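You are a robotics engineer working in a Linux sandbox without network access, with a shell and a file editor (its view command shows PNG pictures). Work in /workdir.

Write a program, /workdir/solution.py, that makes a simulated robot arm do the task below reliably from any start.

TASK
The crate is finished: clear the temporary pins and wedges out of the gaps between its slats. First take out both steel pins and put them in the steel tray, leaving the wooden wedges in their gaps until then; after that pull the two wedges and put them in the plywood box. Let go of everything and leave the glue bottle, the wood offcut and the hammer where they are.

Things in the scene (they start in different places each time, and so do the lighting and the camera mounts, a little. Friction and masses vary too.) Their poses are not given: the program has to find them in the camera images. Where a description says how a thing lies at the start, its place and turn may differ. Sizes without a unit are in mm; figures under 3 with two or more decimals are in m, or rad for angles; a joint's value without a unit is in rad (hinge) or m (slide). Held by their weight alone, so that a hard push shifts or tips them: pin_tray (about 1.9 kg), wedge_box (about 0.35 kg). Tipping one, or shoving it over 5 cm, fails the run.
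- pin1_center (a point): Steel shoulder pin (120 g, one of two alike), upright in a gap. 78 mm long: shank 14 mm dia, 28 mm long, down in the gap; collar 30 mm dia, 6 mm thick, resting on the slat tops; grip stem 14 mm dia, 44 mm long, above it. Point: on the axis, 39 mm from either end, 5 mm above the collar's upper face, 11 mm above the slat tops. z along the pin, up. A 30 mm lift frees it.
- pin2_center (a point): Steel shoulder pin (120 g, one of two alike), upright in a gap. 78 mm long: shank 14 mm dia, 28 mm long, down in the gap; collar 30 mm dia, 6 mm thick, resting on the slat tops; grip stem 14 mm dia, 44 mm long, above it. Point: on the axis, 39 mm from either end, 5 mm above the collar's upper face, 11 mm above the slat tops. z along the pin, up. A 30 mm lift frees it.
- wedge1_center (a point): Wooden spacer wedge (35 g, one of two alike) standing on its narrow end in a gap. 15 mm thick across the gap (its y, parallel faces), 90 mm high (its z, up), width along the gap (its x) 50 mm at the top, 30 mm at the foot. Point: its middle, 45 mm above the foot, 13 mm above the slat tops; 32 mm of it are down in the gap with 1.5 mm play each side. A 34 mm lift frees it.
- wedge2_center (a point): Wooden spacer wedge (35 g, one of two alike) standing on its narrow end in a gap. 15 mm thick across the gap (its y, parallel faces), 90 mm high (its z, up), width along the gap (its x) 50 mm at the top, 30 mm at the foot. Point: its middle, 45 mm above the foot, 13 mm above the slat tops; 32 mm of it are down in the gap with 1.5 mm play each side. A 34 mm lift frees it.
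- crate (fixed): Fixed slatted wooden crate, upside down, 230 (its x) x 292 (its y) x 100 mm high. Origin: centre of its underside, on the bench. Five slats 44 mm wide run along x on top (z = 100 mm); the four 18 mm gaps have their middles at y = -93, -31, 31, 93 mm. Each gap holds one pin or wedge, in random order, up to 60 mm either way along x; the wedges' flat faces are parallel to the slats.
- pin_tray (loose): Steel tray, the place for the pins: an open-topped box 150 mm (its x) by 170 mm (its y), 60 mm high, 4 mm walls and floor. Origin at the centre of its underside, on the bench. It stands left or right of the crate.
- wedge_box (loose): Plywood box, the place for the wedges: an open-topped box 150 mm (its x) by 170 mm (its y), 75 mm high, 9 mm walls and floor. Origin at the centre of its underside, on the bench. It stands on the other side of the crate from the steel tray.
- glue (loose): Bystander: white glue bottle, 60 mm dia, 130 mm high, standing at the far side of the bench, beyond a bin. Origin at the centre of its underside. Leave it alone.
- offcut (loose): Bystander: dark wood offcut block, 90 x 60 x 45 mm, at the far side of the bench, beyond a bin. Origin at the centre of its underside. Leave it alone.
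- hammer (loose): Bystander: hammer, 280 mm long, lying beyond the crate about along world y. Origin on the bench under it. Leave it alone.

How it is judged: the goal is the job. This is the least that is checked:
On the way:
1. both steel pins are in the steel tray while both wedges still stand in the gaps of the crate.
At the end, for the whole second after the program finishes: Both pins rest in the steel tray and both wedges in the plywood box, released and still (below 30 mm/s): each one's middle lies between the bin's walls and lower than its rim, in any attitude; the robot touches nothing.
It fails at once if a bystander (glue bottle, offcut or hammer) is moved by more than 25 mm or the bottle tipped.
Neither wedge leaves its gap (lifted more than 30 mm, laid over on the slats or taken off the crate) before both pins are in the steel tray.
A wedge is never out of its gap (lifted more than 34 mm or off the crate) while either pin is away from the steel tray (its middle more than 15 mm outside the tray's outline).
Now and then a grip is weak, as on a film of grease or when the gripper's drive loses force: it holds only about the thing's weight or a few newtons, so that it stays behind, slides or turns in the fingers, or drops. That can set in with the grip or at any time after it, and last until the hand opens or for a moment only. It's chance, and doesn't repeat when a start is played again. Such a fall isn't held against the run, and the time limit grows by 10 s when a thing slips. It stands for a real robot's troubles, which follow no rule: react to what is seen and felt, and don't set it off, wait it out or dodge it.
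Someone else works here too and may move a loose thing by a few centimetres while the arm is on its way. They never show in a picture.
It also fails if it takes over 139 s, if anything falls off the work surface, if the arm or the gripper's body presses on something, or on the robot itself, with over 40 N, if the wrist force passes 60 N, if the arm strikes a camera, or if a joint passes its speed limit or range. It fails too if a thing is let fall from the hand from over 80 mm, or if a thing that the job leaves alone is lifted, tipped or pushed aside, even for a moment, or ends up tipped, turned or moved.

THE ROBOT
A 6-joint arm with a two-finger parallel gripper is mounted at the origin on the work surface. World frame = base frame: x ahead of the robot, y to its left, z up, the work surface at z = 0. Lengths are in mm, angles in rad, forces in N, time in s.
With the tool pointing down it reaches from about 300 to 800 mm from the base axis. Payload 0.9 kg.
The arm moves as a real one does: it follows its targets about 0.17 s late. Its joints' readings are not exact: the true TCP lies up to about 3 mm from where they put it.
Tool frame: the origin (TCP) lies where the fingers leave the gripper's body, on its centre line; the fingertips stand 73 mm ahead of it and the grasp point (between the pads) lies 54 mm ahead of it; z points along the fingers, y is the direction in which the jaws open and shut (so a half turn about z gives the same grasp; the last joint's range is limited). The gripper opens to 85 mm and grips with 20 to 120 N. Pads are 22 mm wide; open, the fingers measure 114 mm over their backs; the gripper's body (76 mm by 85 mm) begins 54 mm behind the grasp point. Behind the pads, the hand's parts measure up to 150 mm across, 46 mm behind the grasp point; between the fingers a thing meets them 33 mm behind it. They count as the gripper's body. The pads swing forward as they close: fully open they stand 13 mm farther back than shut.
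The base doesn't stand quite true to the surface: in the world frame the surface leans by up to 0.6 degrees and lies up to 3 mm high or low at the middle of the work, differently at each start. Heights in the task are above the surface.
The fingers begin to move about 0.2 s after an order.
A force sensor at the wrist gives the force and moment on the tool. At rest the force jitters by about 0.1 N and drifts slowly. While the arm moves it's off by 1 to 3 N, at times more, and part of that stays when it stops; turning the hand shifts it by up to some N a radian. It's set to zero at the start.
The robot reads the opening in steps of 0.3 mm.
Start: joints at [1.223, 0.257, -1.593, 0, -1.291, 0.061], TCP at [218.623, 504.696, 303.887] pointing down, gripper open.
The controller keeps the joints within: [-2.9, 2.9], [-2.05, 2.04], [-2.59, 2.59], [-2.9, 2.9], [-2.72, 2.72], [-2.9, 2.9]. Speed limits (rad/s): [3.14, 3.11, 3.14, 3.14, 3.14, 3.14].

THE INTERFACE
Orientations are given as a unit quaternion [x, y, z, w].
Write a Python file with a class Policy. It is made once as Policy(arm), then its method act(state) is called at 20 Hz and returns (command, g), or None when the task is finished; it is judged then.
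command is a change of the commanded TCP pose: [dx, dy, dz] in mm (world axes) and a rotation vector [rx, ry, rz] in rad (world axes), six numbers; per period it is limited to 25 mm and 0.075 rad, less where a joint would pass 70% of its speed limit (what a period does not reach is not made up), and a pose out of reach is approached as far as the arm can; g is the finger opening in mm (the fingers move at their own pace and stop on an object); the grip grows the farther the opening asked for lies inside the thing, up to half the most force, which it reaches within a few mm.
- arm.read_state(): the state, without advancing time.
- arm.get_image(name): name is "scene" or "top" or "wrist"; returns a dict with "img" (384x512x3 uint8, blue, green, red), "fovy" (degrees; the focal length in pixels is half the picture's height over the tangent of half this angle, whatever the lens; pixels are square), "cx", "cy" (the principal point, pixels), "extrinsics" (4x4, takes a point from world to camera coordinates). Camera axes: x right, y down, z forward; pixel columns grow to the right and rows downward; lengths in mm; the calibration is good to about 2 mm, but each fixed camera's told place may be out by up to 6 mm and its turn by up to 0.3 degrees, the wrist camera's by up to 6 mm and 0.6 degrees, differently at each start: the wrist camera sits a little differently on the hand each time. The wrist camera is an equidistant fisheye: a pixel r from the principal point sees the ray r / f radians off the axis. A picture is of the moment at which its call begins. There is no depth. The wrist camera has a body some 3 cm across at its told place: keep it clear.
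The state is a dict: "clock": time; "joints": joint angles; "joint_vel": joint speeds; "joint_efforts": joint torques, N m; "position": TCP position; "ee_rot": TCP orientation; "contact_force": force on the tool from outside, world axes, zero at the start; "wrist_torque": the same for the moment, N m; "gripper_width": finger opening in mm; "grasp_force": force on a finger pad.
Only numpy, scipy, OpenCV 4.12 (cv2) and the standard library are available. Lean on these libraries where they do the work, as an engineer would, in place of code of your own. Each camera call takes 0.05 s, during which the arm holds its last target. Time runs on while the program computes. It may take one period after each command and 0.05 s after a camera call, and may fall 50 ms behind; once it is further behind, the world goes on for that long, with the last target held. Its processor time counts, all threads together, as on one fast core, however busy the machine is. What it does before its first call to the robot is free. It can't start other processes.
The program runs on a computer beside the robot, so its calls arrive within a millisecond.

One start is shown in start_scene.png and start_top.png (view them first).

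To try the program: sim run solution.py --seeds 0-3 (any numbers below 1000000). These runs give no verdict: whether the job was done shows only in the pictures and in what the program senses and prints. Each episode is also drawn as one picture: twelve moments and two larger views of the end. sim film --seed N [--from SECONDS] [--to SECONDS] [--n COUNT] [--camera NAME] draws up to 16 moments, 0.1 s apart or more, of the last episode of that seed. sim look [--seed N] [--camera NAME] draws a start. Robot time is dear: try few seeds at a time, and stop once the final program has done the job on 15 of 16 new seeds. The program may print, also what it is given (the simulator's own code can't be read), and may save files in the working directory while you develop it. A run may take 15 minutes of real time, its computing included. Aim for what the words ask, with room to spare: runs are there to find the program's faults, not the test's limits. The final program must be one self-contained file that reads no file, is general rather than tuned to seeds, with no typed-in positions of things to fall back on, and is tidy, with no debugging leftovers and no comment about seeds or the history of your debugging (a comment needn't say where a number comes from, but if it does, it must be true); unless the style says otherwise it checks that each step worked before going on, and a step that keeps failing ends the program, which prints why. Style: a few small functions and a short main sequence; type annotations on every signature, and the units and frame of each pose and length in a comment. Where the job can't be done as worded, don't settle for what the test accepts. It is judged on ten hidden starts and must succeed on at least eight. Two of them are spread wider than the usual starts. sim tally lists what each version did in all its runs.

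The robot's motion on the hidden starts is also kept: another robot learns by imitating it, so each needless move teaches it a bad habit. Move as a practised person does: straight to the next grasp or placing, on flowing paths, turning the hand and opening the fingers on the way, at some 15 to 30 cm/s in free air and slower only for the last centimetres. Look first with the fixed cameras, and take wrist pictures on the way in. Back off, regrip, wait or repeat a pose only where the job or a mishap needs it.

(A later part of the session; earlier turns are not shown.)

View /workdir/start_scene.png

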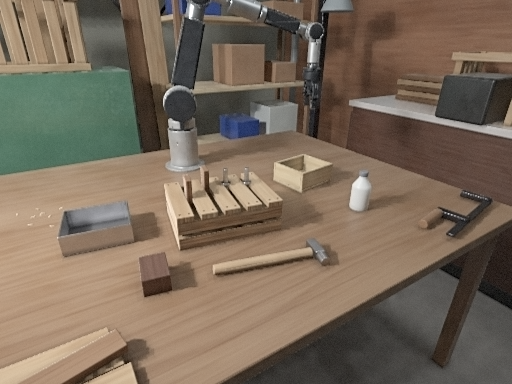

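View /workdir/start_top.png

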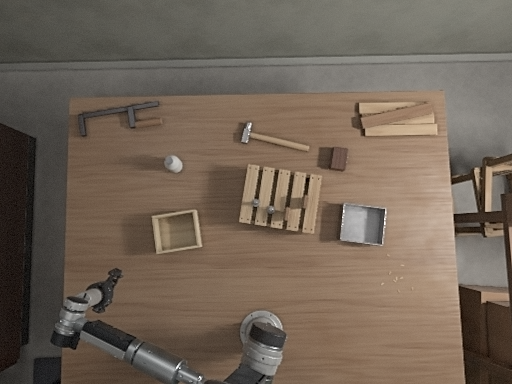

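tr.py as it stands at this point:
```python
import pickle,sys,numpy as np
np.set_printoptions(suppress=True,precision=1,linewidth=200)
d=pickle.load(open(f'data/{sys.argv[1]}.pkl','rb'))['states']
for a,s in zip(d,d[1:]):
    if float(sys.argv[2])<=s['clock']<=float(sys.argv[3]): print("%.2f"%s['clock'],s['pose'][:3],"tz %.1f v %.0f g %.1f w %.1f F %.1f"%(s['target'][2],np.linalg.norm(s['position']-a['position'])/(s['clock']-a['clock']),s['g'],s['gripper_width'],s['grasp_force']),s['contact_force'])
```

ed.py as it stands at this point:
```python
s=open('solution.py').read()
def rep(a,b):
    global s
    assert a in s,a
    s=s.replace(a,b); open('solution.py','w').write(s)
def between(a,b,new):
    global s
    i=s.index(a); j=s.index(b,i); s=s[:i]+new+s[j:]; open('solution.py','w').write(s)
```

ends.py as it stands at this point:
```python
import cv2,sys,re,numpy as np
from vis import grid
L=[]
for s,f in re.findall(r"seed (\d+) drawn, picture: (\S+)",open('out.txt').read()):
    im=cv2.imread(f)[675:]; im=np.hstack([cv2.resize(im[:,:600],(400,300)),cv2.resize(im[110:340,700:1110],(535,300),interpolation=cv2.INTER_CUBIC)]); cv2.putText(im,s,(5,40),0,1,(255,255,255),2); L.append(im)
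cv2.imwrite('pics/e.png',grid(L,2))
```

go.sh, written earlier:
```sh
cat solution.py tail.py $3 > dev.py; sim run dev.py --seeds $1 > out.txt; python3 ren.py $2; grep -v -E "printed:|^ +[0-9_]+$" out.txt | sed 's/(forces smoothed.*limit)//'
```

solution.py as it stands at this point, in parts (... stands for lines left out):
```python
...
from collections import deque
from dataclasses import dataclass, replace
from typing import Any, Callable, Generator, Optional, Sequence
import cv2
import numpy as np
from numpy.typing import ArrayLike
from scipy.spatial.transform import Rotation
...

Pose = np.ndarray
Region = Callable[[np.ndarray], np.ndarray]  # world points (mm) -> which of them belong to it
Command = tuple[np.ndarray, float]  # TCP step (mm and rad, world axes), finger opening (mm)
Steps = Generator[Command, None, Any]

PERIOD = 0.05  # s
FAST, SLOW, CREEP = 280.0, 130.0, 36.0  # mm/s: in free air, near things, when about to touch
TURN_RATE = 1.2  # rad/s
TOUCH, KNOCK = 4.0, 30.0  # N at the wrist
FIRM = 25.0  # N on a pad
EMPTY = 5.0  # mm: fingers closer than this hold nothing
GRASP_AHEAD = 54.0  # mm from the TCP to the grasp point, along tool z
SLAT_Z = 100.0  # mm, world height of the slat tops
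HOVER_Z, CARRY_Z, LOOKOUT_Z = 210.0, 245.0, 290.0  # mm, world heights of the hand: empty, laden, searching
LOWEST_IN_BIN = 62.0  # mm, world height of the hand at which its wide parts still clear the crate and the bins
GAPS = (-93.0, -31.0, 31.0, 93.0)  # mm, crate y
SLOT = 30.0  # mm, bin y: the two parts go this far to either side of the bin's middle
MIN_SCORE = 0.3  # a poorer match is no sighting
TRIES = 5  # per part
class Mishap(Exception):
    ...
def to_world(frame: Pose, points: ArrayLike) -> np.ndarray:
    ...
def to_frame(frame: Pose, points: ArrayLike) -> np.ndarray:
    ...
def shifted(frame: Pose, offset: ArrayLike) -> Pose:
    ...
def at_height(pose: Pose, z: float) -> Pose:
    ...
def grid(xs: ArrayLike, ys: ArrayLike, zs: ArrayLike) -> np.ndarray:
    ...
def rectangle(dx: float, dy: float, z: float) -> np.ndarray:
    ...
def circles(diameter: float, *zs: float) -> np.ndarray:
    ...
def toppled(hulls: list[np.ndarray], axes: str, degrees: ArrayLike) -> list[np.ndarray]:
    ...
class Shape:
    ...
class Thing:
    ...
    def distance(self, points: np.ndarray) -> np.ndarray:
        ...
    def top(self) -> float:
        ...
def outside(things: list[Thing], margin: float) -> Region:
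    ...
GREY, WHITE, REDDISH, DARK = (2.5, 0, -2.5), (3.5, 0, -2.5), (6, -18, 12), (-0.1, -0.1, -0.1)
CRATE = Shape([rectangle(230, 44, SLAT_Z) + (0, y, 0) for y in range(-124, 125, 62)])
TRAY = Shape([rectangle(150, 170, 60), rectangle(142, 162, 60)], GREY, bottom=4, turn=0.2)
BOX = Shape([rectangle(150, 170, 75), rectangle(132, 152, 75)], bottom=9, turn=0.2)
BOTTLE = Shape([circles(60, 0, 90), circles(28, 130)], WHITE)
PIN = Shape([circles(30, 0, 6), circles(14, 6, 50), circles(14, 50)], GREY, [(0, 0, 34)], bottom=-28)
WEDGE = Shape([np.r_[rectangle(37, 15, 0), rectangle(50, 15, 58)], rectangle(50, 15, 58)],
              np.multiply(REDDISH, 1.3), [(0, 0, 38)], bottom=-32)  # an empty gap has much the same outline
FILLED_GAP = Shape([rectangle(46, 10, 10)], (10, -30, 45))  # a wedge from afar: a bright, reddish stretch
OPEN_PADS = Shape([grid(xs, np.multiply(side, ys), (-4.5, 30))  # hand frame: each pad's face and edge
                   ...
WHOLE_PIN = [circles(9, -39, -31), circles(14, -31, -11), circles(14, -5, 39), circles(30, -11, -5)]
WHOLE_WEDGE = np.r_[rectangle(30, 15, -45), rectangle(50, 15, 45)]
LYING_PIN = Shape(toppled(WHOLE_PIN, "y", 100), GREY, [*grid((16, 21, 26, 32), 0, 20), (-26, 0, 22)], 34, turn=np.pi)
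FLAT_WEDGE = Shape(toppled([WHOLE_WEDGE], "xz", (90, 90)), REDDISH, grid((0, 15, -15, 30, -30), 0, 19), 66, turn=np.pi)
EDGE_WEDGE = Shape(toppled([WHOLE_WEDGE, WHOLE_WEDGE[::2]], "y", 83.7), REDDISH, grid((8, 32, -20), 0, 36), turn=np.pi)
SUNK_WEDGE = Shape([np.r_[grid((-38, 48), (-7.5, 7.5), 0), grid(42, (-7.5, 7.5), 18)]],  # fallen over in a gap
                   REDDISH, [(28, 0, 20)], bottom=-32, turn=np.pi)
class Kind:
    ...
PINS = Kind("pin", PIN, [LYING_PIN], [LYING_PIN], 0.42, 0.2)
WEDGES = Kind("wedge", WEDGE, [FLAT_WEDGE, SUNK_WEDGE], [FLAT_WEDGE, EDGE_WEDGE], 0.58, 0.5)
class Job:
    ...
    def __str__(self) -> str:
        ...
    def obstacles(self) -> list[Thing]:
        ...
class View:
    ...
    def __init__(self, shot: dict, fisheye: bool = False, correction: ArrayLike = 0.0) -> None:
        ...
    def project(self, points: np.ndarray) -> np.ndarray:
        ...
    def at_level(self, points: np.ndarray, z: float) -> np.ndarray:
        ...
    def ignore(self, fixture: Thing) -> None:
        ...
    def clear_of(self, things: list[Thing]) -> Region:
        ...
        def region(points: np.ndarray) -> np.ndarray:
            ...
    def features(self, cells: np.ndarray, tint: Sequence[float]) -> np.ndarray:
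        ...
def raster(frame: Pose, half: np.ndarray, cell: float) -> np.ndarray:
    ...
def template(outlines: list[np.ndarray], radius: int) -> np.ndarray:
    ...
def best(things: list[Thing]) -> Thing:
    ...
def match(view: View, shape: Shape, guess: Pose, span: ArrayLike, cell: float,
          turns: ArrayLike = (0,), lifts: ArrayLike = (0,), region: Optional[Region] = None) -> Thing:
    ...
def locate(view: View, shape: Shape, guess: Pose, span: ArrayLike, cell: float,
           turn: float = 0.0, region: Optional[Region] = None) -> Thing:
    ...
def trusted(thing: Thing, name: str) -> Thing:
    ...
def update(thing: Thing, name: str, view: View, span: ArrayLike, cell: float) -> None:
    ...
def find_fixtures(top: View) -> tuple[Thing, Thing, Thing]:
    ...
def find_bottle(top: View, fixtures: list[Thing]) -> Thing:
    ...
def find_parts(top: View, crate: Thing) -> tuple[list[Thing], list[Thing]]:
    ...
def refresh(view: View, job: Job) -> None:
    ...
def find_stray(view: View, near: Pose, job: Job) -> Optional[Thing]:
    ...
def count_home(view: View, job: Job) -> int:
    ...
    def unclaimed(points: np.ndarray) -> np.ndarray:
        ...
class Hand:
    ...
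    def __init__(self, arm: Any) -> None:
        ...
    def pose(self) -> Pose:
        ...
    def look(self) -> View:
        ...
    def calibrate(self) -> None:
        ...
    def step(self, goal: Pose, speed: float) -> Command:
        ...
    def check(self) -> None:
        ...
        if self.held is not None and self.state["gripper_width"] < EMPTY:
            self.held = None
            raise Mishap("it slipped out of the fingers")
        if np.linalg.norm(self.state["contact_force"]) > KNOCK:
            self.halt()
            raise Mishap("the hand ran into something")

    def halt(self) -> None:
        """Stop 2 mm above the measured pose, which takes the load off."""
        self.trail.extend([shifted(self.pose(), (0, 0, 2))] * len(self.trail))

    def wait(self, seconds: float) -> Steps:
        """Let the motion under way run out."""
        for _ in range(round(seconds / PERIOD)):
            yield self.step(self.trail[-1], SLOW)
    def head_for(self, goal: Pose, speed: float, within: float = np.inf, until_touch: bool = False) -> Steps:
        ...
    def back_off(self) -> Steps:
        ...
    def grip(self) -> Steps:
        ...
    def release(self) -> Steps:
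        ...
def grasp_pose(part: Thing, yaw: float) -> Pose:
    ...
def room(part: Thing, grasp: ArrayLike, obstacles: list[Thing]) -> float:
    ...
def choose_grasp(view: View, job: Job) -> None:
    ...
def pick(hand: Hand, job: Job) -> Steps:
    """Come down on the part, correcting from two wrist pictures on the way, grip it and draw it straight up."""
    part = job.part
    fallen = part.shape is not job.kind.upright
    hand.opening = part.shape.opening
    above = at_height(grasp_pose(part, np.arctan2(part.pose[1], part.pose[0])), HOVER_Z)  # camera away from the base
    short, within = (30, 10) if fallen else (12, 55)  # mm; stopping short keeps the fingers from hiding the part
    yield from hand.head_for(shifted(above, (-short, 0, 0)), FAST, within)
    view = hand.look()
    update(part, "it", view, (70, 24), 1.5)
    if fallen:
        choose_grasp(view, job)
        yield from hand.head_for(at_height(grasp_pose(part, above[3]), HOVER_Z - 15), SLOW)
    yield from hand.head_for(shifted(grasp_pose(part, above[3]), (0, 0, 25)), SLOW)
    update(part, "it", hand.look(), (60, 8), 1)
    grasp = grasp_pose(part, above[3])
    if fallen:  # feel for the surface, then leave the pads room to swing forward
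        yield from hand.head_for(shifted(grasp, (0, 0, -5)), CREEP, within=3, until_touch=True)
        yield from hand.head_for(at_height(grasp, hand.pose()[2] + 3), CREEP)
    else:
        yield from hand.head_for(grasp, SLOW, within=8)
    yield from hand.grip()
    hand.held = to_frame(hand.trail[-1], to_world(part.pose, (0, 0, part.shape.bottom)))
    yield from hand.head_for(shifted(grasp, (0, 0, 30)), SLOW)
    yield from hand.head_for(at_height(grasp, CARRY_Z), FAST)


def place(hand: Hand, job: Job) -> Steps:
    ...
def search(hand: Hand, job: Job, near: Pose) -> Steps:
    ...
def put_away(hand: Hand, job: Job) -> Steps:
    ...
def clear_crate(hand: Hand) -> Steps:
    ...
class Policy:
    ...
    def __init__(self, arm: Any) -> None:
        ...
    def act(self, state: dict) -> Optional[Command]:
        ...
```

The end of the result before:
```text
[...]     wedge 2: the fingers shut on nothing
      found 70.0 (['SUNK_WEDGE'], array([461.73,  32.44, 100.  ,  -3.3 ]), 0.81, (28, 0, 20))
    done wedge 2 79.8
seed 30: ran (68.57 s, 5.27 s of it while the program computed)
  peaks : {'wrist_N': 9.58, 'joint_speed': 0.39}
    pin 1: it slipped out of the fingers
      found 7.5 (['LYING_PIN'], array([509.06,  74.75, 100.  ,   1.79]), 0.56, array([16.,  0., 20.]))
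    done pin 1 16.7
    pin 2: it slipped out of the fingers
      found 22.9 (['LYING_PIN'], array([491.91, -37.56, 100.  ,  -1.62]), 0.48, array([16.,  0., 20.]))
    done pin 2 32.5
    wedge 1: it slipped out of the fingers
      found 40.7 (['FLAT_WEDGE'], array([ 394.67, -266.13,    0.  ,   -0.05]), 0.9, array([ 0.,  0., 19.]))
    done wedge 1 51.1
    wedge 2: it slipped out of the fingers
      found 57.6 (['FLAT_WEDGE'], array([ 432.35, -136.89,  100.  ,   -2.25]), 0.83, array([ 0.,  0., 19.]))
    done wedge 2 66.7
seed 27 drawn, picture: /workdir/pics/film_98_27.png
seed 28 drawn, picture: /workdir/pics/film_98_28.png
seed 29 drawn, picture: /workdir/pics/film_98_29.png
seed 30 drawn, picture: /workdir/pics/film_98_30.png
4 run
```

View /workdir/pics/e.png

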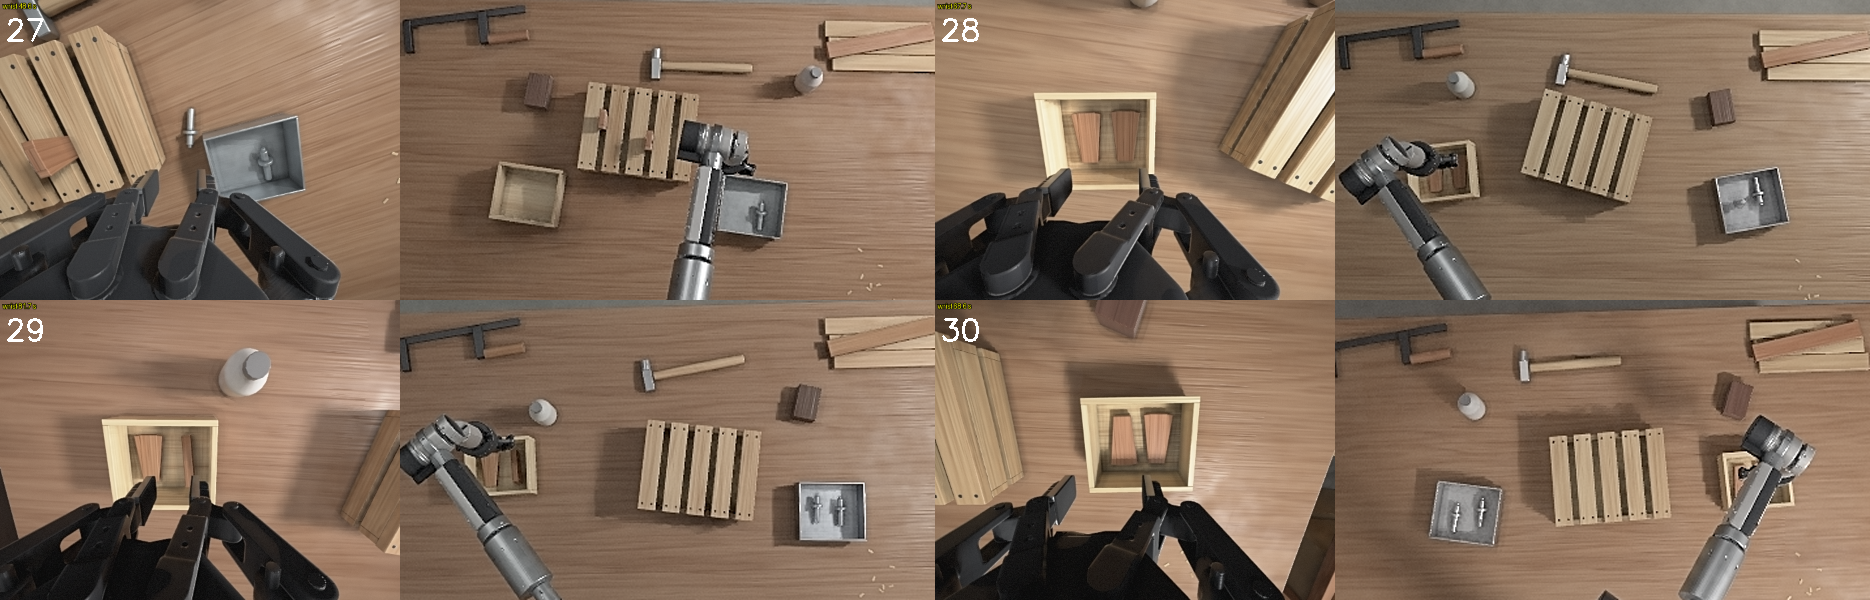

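```bash
cd /workdir; for s in 27 28 29; do echo $s; python3 tr.py i$s 0 90 | awk -F'[][]' '{split($4,a," "); if (a[3]>11) {if(p)print p; print; p=""} else p=$0}' | head -40; done
```

```text
27
15.47 [ 567.1 -295.7   18.1] tz 20.2 v 23 g 34.0 w 34.1 F 6.2 [-1.3  0.8 10.7]
15.52 [ 567.2 -295.8   18.1] tz 20.2 v 2 g 0.0 w 34.1 F 9.1 [-2.7  3.6 18.2]
15.57 [ 567.2 -295.8   18.1] tz 20.4 v 0 g 0.0 w 34.1 F 9.1 [-2.9  3.6 18.2]
15.62 [ 567.2 -295.8   18.1] tz 20.5 v 0 g 0.0 w 34.1 F 9.1 [-2.8  3.6 18.2]
15.67 [ 567.2 -295.8   18.1] tz 20.7 v 0 g 0.0 w 34.1 F 8.2 [-2.6  3.5 16.5]
15.72 [ 567.1 -295.8   18.1] tz 20.9 v 1 g 0.0 w 34.1 F 6.1 [-1.5  2.9 12.2]
15.77 [ 568.2 -296.7   18.6] tz 21.0 v 26 g 0.0 w 28.1 F 5.2 [ 6.5 -4.5 10.5]
15.82 [ 568.4 -296.9   19. ] tz 21.1 v 9 g 0.0 w 20.7 F 6.5 [ 4.1 -3.3 13. ]
15.87 [ 568.3 -296.9   19.2] tz 21.1 v 5 g 0.0 w 13.3 F 15.2 [-0.3  0.5 12.3]
31.18 [ 541.5 -143.9   19.3] tz 15.1 v 30 g 34.0 w 34.1 F 0.0 [-1.1 -0.5 -0. ]
31.23 [ 541.6 -143.9   18.8] tz 21.1 v 10 g 34.0 w 34.1 F 15.4 [-5.6  3.3 30.7]
31.27 [ 541.6 -143.9   18.8] tz 22.3 v 0 g 34.0 w 34.1 F 15.0 [-5.3  3.  29.9]
31.32 [ 541.6 -143.9   18.8] tz 25.4 v 0 g 34.0 w 34.1 F 14.9 [-5.3  3.  29.8]
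31.38 [ 541.5 -143.9   18.9] tz 31.0 v 1 g 34.0 w 34.1 F 11.1 [-4.8  2.1 22.2]
37.19 [ 541.2 -143.5   19.3] tz 15.1 v 30 g 34.0 w 34.1 F 0.0 [-1.  -0.3  0.2]
37.24 [ 541.2 -143.5   18.8] tz 21.1 v 10 g 34.0 w 34.1 F 15.4 [-5.9  3.6 30.7]
37.29 [ 541.2 -143.5   18.8] tz 22.3 v 0 g 34.0 w 34.1 F 15.2 [-6.2  3.5 30.4]
37.34 [ 541.2 -143.5   18.8] tz 25.4 v 0 g 34.0 w 34.1 F 15.2 [-6.2  3.6 30.3]
37.39 [ 541.2 -143.5   18.9] tz 31.0 v 2 g 34.0 w 34.1 F 11.3 [-5.5  2.7 22.5]
43.16 [ 541.2 -143.2   19.3] tz 15.1 v 31 g 34.0 w 34.1 F 0.0 [-0.9 -0.4 -0.1]
43.21 [ 541.3 -143.2   18.8] tz 21.1 v 10 g 34.0 w 34.1 F 15.4 [-5.9  3.6 30.5]
43.26 [ 541.3 -143.2   18.8] tz 22.3 v 0 g 34.0 w 34.1 F 15.2 [-6.1  3.5 30.3]
43.31 [ 541.3 -143.2   18.8] tz 25.4 v 0 g 34.0 w 34.1 F 15.2 [-6.2  3.6 30.3]
43.36 [ 541.3 -143.2   18.9] tz 31.0 v 2 g 34.0 w 34.1 F 11.3 [-5.2  2.7 22.4]
28
13.22 [ 415.  -275.9   20.8] tz 15.5 v 34 g 34.0 w 34.1 F 0.0 [-0.4 -0.1 -0. ]
13.28 [ 415.1 -275.9   19.5] tz 21.6 v 26 g 34.0 w 34.1 F 9.8 [-2.7  3.9 20.2]
13.32 [ 415.1 -275.9   19.4] tz 21.6 v 3 g 0.0 w 34.1 F 18.8 [-4.   6.  37.7]
13.38 [ 415.1 -275.9   19.4] tz 21.8 v 0 g 0.0 w 34.1 F 18.8 [-4.2  6.1 37.8]
13.43 [ 415.1 -275.9   19.5] tz 21.9 v 2 g 0.0 w 34.1 F 13.6 [-4.1  5.1 27.4]
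13.47 [ 415.  -275.9   19.6] tz 22.1 v 3 g 0.0 w 34.1 F 7.5 [-2.6  3.  15.1]
13.53 [ 415.  -275.9   19.6] tz 22.3 v 1 g 0.0 w 34.1 F 6.0 [-1.4  1.9 12.1]
44.67 [582.3 295.6  15.5] tz 18.5 v 0 g 0.0 w 65.9 F 4.7 [-1.3 -3.5  9.4]
44.73 [584.6 296.8  16.6] tz 18.9 v 48 g 0.0 w 60.2 F 11.0 [ 7.6  2.9 21.5]
44.77 [585.8 297.5  18.1] tz 19.0 v 39 g 0.0 w 53.1 F 14.2 [ 5.8  1.8 28. ]
44.83 [585.8 297.5  19.4] tz 19.0 v 26 g 0.0 w 45.7 F 11.9 [ 6.7  2.4 24.3]
44.88 [585.8 297.6  20.4] tz 19.1 v 19 g 0.0 w 40.0 F 59.1 [ 4.6  0.9 23.9]
44.92 [585.8 297.6  20.4] tz 19.7 v 1 g 0.0 w 39.8 F 57.6 [ 4.3  0.6 17.2]
44.98 [585.8 297.6  20.4] tz 21.1 v 0 g 0.0 w 39.8 F 57.6 [ 4.2  0.5 17. ]
45.02 [585.8 297.6  20.4] tz 23.7 v 0 g 0.0 w 39.8 F 57.6 [ 4.4  0.6 17.1]
45.08 [585.8 297.6  20.4] tz 27.6 v 0 g 0.0 w 39.8 F 57.5 [ 4.7  0.6 16.7]
60.99 [534.3 112.1 115. ] tz 118.6 v 4 g 0.0 w 65.9 F 1.4 [-0.8  2.7  2.7]
61.04 [536.8 111.6 116.1] tz 118.9 v 48 g 0.0 w 60.2 F 7.7 [11.3 -0.6 14.4]
61.09 [538.  111.2 117.6] tz 119.0 v 37 g 0.0 w 53.1 F 13.1 [ 6.4  0.7 25.7]
61.14 [538.  111.1 118.9] tz 119.1 v 26 g 0.0 w 45.7 F 12.2 [ 6.1 -0.5 25. ]
61.19 [538.1 111.1 119.8] tz 119.2 v 19 g 0.0 w 40.0 F 58.2 [ 2.  -0.  20.7]
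61.24 [538.  111.1 119.9] tz 119.8 v 1 g 0.0 w 39.8 F 58.1 [ 3.3  0.3 13.7]
61.29 [538.  111.1 119.9] tz 121.2 v 0 g 0.0 w 39.8 F 58.0 [ 3.6  0.5 13.7]
61.34 [538.  111.1 119.9] tz 123.8 v 0 g 0.0 w 39.8 F 58.0 [ 4.2  0.8 13.4]
61.39 [538.  111.1 119.9] tz 127.6 v 1 g 0.0 w 39.8 F 58.6 [ 5.4  1.4 12.5]
29
12.93 [ 503.  -297.2   22.9] tz 17.5 v 34 g 34.0 w 34.1 F 0.0 [-2.1 -1.6  0.1]
12.98 [ 503.1 -297.3   21.6] tz 23.7 v 25 g 34.0 w 34.1 F 8.2 [-4.9  1.2 17.3]
13.03 [ 503.1 -297.3   21.5] tz 23.7 v 2 g 0.0 w 34.1 F 14.2 [-5.7  2.5 28.4]
13.08 [ 503.1 -297.3   21.5] tz 23.9 v 0 g 0.0 w 34.1 F 14.1 [-6.   2.7 28.3]
13.13 [ 503.1 -297.3   21.6] tz 24.0 v 1 g 0.0 w 34.1 F 12.7 [-5.8  2.4 25.5]
13.18 [ 503.1 -297.2   21.7] tz 24.2 v 2 g 0.0 w 34.1 F 8.2 [-4.9  1.4 16.4]
13.23 [ 503.  -297.2   21.7] tz 24.4 v 1 g 0.0 w 34.1 F 6.7 [-3.6  0.6 13.5]
13.33 [ 504.7 -298.1   22.6] tz 24.6 v 10 g 0.0 w 20.7 F 4.8 [ 6.7 -4.6  9.8]
13.38 [ 504.7 -298.1   22.8] tz 24.6 v 4 g 0.0 w 13.3 F 17.4 [-0.1 -2.  11.4]
29.73 [ 400.5 -282.6   22.9] tz 17.5 v 33 g 34.0 w 34.1 F 0.0 [-0.9  3.5  3.1]
29.77 [ 400.5 -282.6   21.4] tz 23.4 v 30 g 34.0 w 34.1 F 5.6 [-2.2  3.8 11.4]
29.82 [ 400.5 -282.6   21.2] tz 23.5 v 4 g 0.0 w 34.1 F 22.0 [-7.   7.8 44.3]
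29.88 [ 400.5 -282.6   21.2] tz 23.6 v 0 g 0.0 w 34.1 F 21.8 [-6.9  7.9 43.9]
29.93 [ 400.5 -282.6   21.3] tz 23.8 v 3 g 0.0 w 34.1 F 10.5 [-4.8  4.9 21.1]
29.98 [ 400.5 -282.6   21.4] tz 24.0 v 1 g 0.0 w 34.1 F 5.9 [-3.1  3.4 12. ]
30.02 [ 400.5 -282.6   21.4] tz 24.2 v 1 g 0.0 w 34.1 F 4.4 [-2.4  2.7  8.7]
30.07 [ 400.  -283.3   21.9] tz 24.3 v 17 g 0.0 w 28.4 F 10.1 [-6.8 -5.1 19.8]
30.12 [ 400.  -283.6   22.3] tz 24.4 v 11 g 0.0 w 20.7 F 7.6 [-5.2 -5.2 15.5]
30.18 [ 400.  -283.8   22.5] tz 24.4 v 5 g 0.0 w 13.3 F 14.1 [-3.2 -3.7 15. ]
30.23 [ 400.  -283.8   22.7] tz 24.5 v 3 g 0.0 w 11.9 F 58.7 [-2.9 -5.2 11.9]
30.27 [ 400.  -283.9   22.7] tz 25.1 v 0 g 0.0 w 11.9 F 58.6 [-2.5 -4.6 11.7]
30.32 [ 400.  -283.9   22.7] tz 26.5 v 0 g 0.0 w 11.9 F 58.6 [-2.6 -4.7 11.7]
30.38 [ 400.  -283.9   22.7] tz 29.1 v 0 g 0.0 w 11.9 F 58.6 [-2.5 -4.7 11.5]
74.19 [479.1  26.9 118.1] tz 115.0 v 26 g 40.0 w 40.0 F 0.0 [ 0.1 -2.   0.1]
74.24 [479.2  26.8 117.5] tz 115.0 v 12 g 40.0 w 40.0 F 9.8 [-3.8 -0.1 19.2]
74.29 [479.2  26.8 117.5] tz 115.2 v 0 g 40.0 w 40.0 F 10.0 [-4.   0.5 20.3]
74.34 [479.2  26.8 117.5] tz 115.6 v 0 g 40.0 w 40.0 F 10.0 [-4.   0.4 20.2]
74.39 [479.2  26.8 117.5] tz 116.3 v 0 g 40.0 w 40.0 F 10.2 [-4.6  0.5 20.6]
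74.44 [479.2  26.8 117.5] tz 117.2 v 0 g 0.0 w 40.0 F 10.2 [-4.3  0.4 20.5]
74.49 [479.2  26.8 117.5] tz 118.2 v 0 g 0.0 w 40.0 F 10.2 [-4.4  0.4 20.4]
74.54 [479.2  26.8 117.5] tz 119.2 v 0 g 0.0 w 40.0 F 10.2 [-4.3  0.3 20.5]
74.59 [479.2  26.8 117.5] tz 119.9 v 0 g 0.0 w 40.0 F 10.2 [-4.4  0.3 20.5]
74.64 [479.2  26.8 117.5] tz 120.3 v 0 g 0.0 w 40.0 F 10.2 [-4.3  0.5 20.5]
74.69 [478.8  25.2 118.1] tz 120.4 v 30 g 0.0 w 34.4 F 16.2 [-1.4  5.1 28.5]
74.74 [479.3  25.  118.7] tz 120.5 v 16 g 0.0 w 27.0 F 13.5 [-3.  -2.5 25.6]
74.79 [479.5  25.  119.1] tz 120.5 v 9 g 0.0 w 19.6 F 12.6 [-1.  -1.4 22.6]
74.84 [479.8  25.4 119.4] tz 120.6 v 9 g 0.0 w 13.1 F 60.6 [ 0.2  1.9 18.6]
74.89 [479.8  25.4 119.4] tz 121.2 v 1 g 0.0 w 12.8 F 57.7 [-0.4  0.8 16.2]
74.94 [479.8  25.4 119.4] tz 122.6 v 0 g 0.0 w 12.8 F 57.7 [-0.4  0.8 16.1]
74.99 [479.8  25.4 119.4] tz 125.2 v 0 g 0.0 w 12.8 F 57.7 [-0.4  0.7 16.2]
```

```bash
cd /workdir; python3 - <<'E'
from ed import *
rep('''        yield from hand.head_for(shifted(grasp, (0, 0, -5)), CREEP, within=3, until_touch=True)
        yield from hand.head_for(at_height(grasp, hand.pose()[2] + 3), CREEP)
''','''        yield from hand.head_for(shifted(grasp, (0, 0, -6)), FEEL, within=3, until_touch=True)
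        hand.halt(rise=4)
''')
rep("FAST, SLOW, CREEP = 280.0, 130.0, 36.0  # mm/s: in free air, near things, when about to touch","FAST, SLOW, CREEP, FEEL = 280.0, 130.0, 32.0, 18.0  # mm/s: in free air, near things, setting down, fingertips first")
rep("TOUCH, KNOCK = 4.0, 30.0","TOUCH, KNOCK = 4.0, 35.0")
rep('''def halt(self) -> None:
        """Stop 2 mm above the measured pose, which takes the load off."""
        self.trail.extend([shifted(self.pose(), (0, 0, 2))]''','''def halt(self, rise: float = 2.0) -> None:
        """Stop rise mm above the measured pose, which takes the load off."""
        self.trail.extend([shifted(self.pose(), (0, 0, rise))]''')
rep("    hand.held = to_frame(hand.trail[-1], to_world(part.pose, (0, 0, part.shape.bottom)))\n    yield from hand.head_for(shifted(grasp, (0, 0, 30)), SLOW)","    hand.held = to_frame(hand.trail[-1], to_world(part.pose, (0, 0, part.shape.bottom)))\n    yield from hand.head_for(shifted(grasp, (0, 0, 30)), SLOW)  # mm, hand frame: gently while it is in the gap")
E
sh go.sh 27 i inj.py; sh go.sh 29 i inj.py | grep -v -E "found|done"; sim run solution.py --seeds 100-107 > out.txt; sed 's/(forces smoothed.*limit)//' out.txt | grep -v drawn; python3 ends.py
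```

View /workdir/pics/e.png

```text
seed 27: ran (20.31 s, 3.46 s of it while the program computed)
  peaks : {'wrist_N': 7.7, 'joint_speed': 0.4}; upsets: ['pin_tray was moved 32 mm at 6.0 s']
    pin 1: it slipped out of the fingers
      found 7.6 (['LYING_PIN'], array([ 499.7 , -206.13,    0.  ,   -1.88]), 0.77, array([16.,  0., 20.]))
    pin 1: it lies where the hand has no room
      found 11.5 (['LYING_PIN'], array([ 498.29, -204.16,    0.  ,   -1.91]), 0.78, array([16.,  0., 20.]))
    pin 1: it lies where the hand has no room
      found 14.1 (['LYING_PIN'], array([ 498.47, -204.32,    0.  ,   -1.89]), 0.79, array([16.,  0., 20.]))
    pin 1: it lies where the hand has no room
      found 16.7 (['LYING_PIN'], array([ 497.56, -205.11,    0.  ,   -1.89]), 0.77, array([16.,  0., 20.]))
    pin 1: it lies where the hand has no room
    Stopped: pin 1 is not in its bin after 5 tries
seed 27 drawn, picture: /workdir/pics/film_99_27.png
1 run
seed 29: ran (19.57 s, 3.38 s of it while the program computed)
  peaks : {'wrist_N': 8.91, 'joint_speed': 0.38}
    pin 1: it slipped out of the fingers
    pin 1: it lies where the hand has no room
    pin 1: it lies where the hand has no room
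    pin 1: it lies where the hand has no room
    pin 1: it lies where the hand has no room
    Stopped: pin 1 is not in its bin after 5 tries
seed 29 drawn, picture: /workdir/pics/film_100_29.png
1 run
seed 100: ran (35.98 s, 0.57 s of it while the program computed)
  peaks : {'wrist_N': 7.65, 'joint_speed': 0.2}
seed 101: ran (38.29 s, 0.59 s of it while the program computed)
  peaks : {'wrist_N': 8.5, 'joint_speed': 0.2}
seed 102: ran (32.07 s, 0.57 s of it while the program computed)
  peaks : {'wrist_N': 9.89, 'joint_speed': 0.22}; upsets: ['pin_tray was moved 26 mm at 4.1 s']
seed 103: ran (33.6 s, 0.55 s of it while the program computed)
  peaks : {'wrist_N': 7.05, 'joint_speed': 0.19}; upsets: ['pin_tray was moved 18 mm at 2.4 s']
seed 104: ran (34.69 s, 0.54 s of it while the program computed)
  peaks : {'wrist_N': 8.72, 'joint_speed': 0.21}
seed 105: ran (41.73 s, 0.97 s of it while the program computed)
  peaks : {'wrist_N': 7.46, 'joint_speed': 0.19}; upsets: ['pin_tray was moved 29 mm at 7.6 s']
  printed:
    pin 2: it slipped out of the fingers
seed 106: ran (34.77 s, 0.57 s of it while the program computed)
  peaks : {'wrist_N': 6.93, 'joint_speed': 0.2}
seed 107: ran (35.02 s, 0.52 s of it while the program computed)
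  peaks : {'wrist_N': 7.91, 'joint_speed': 0.21}
8 run
```

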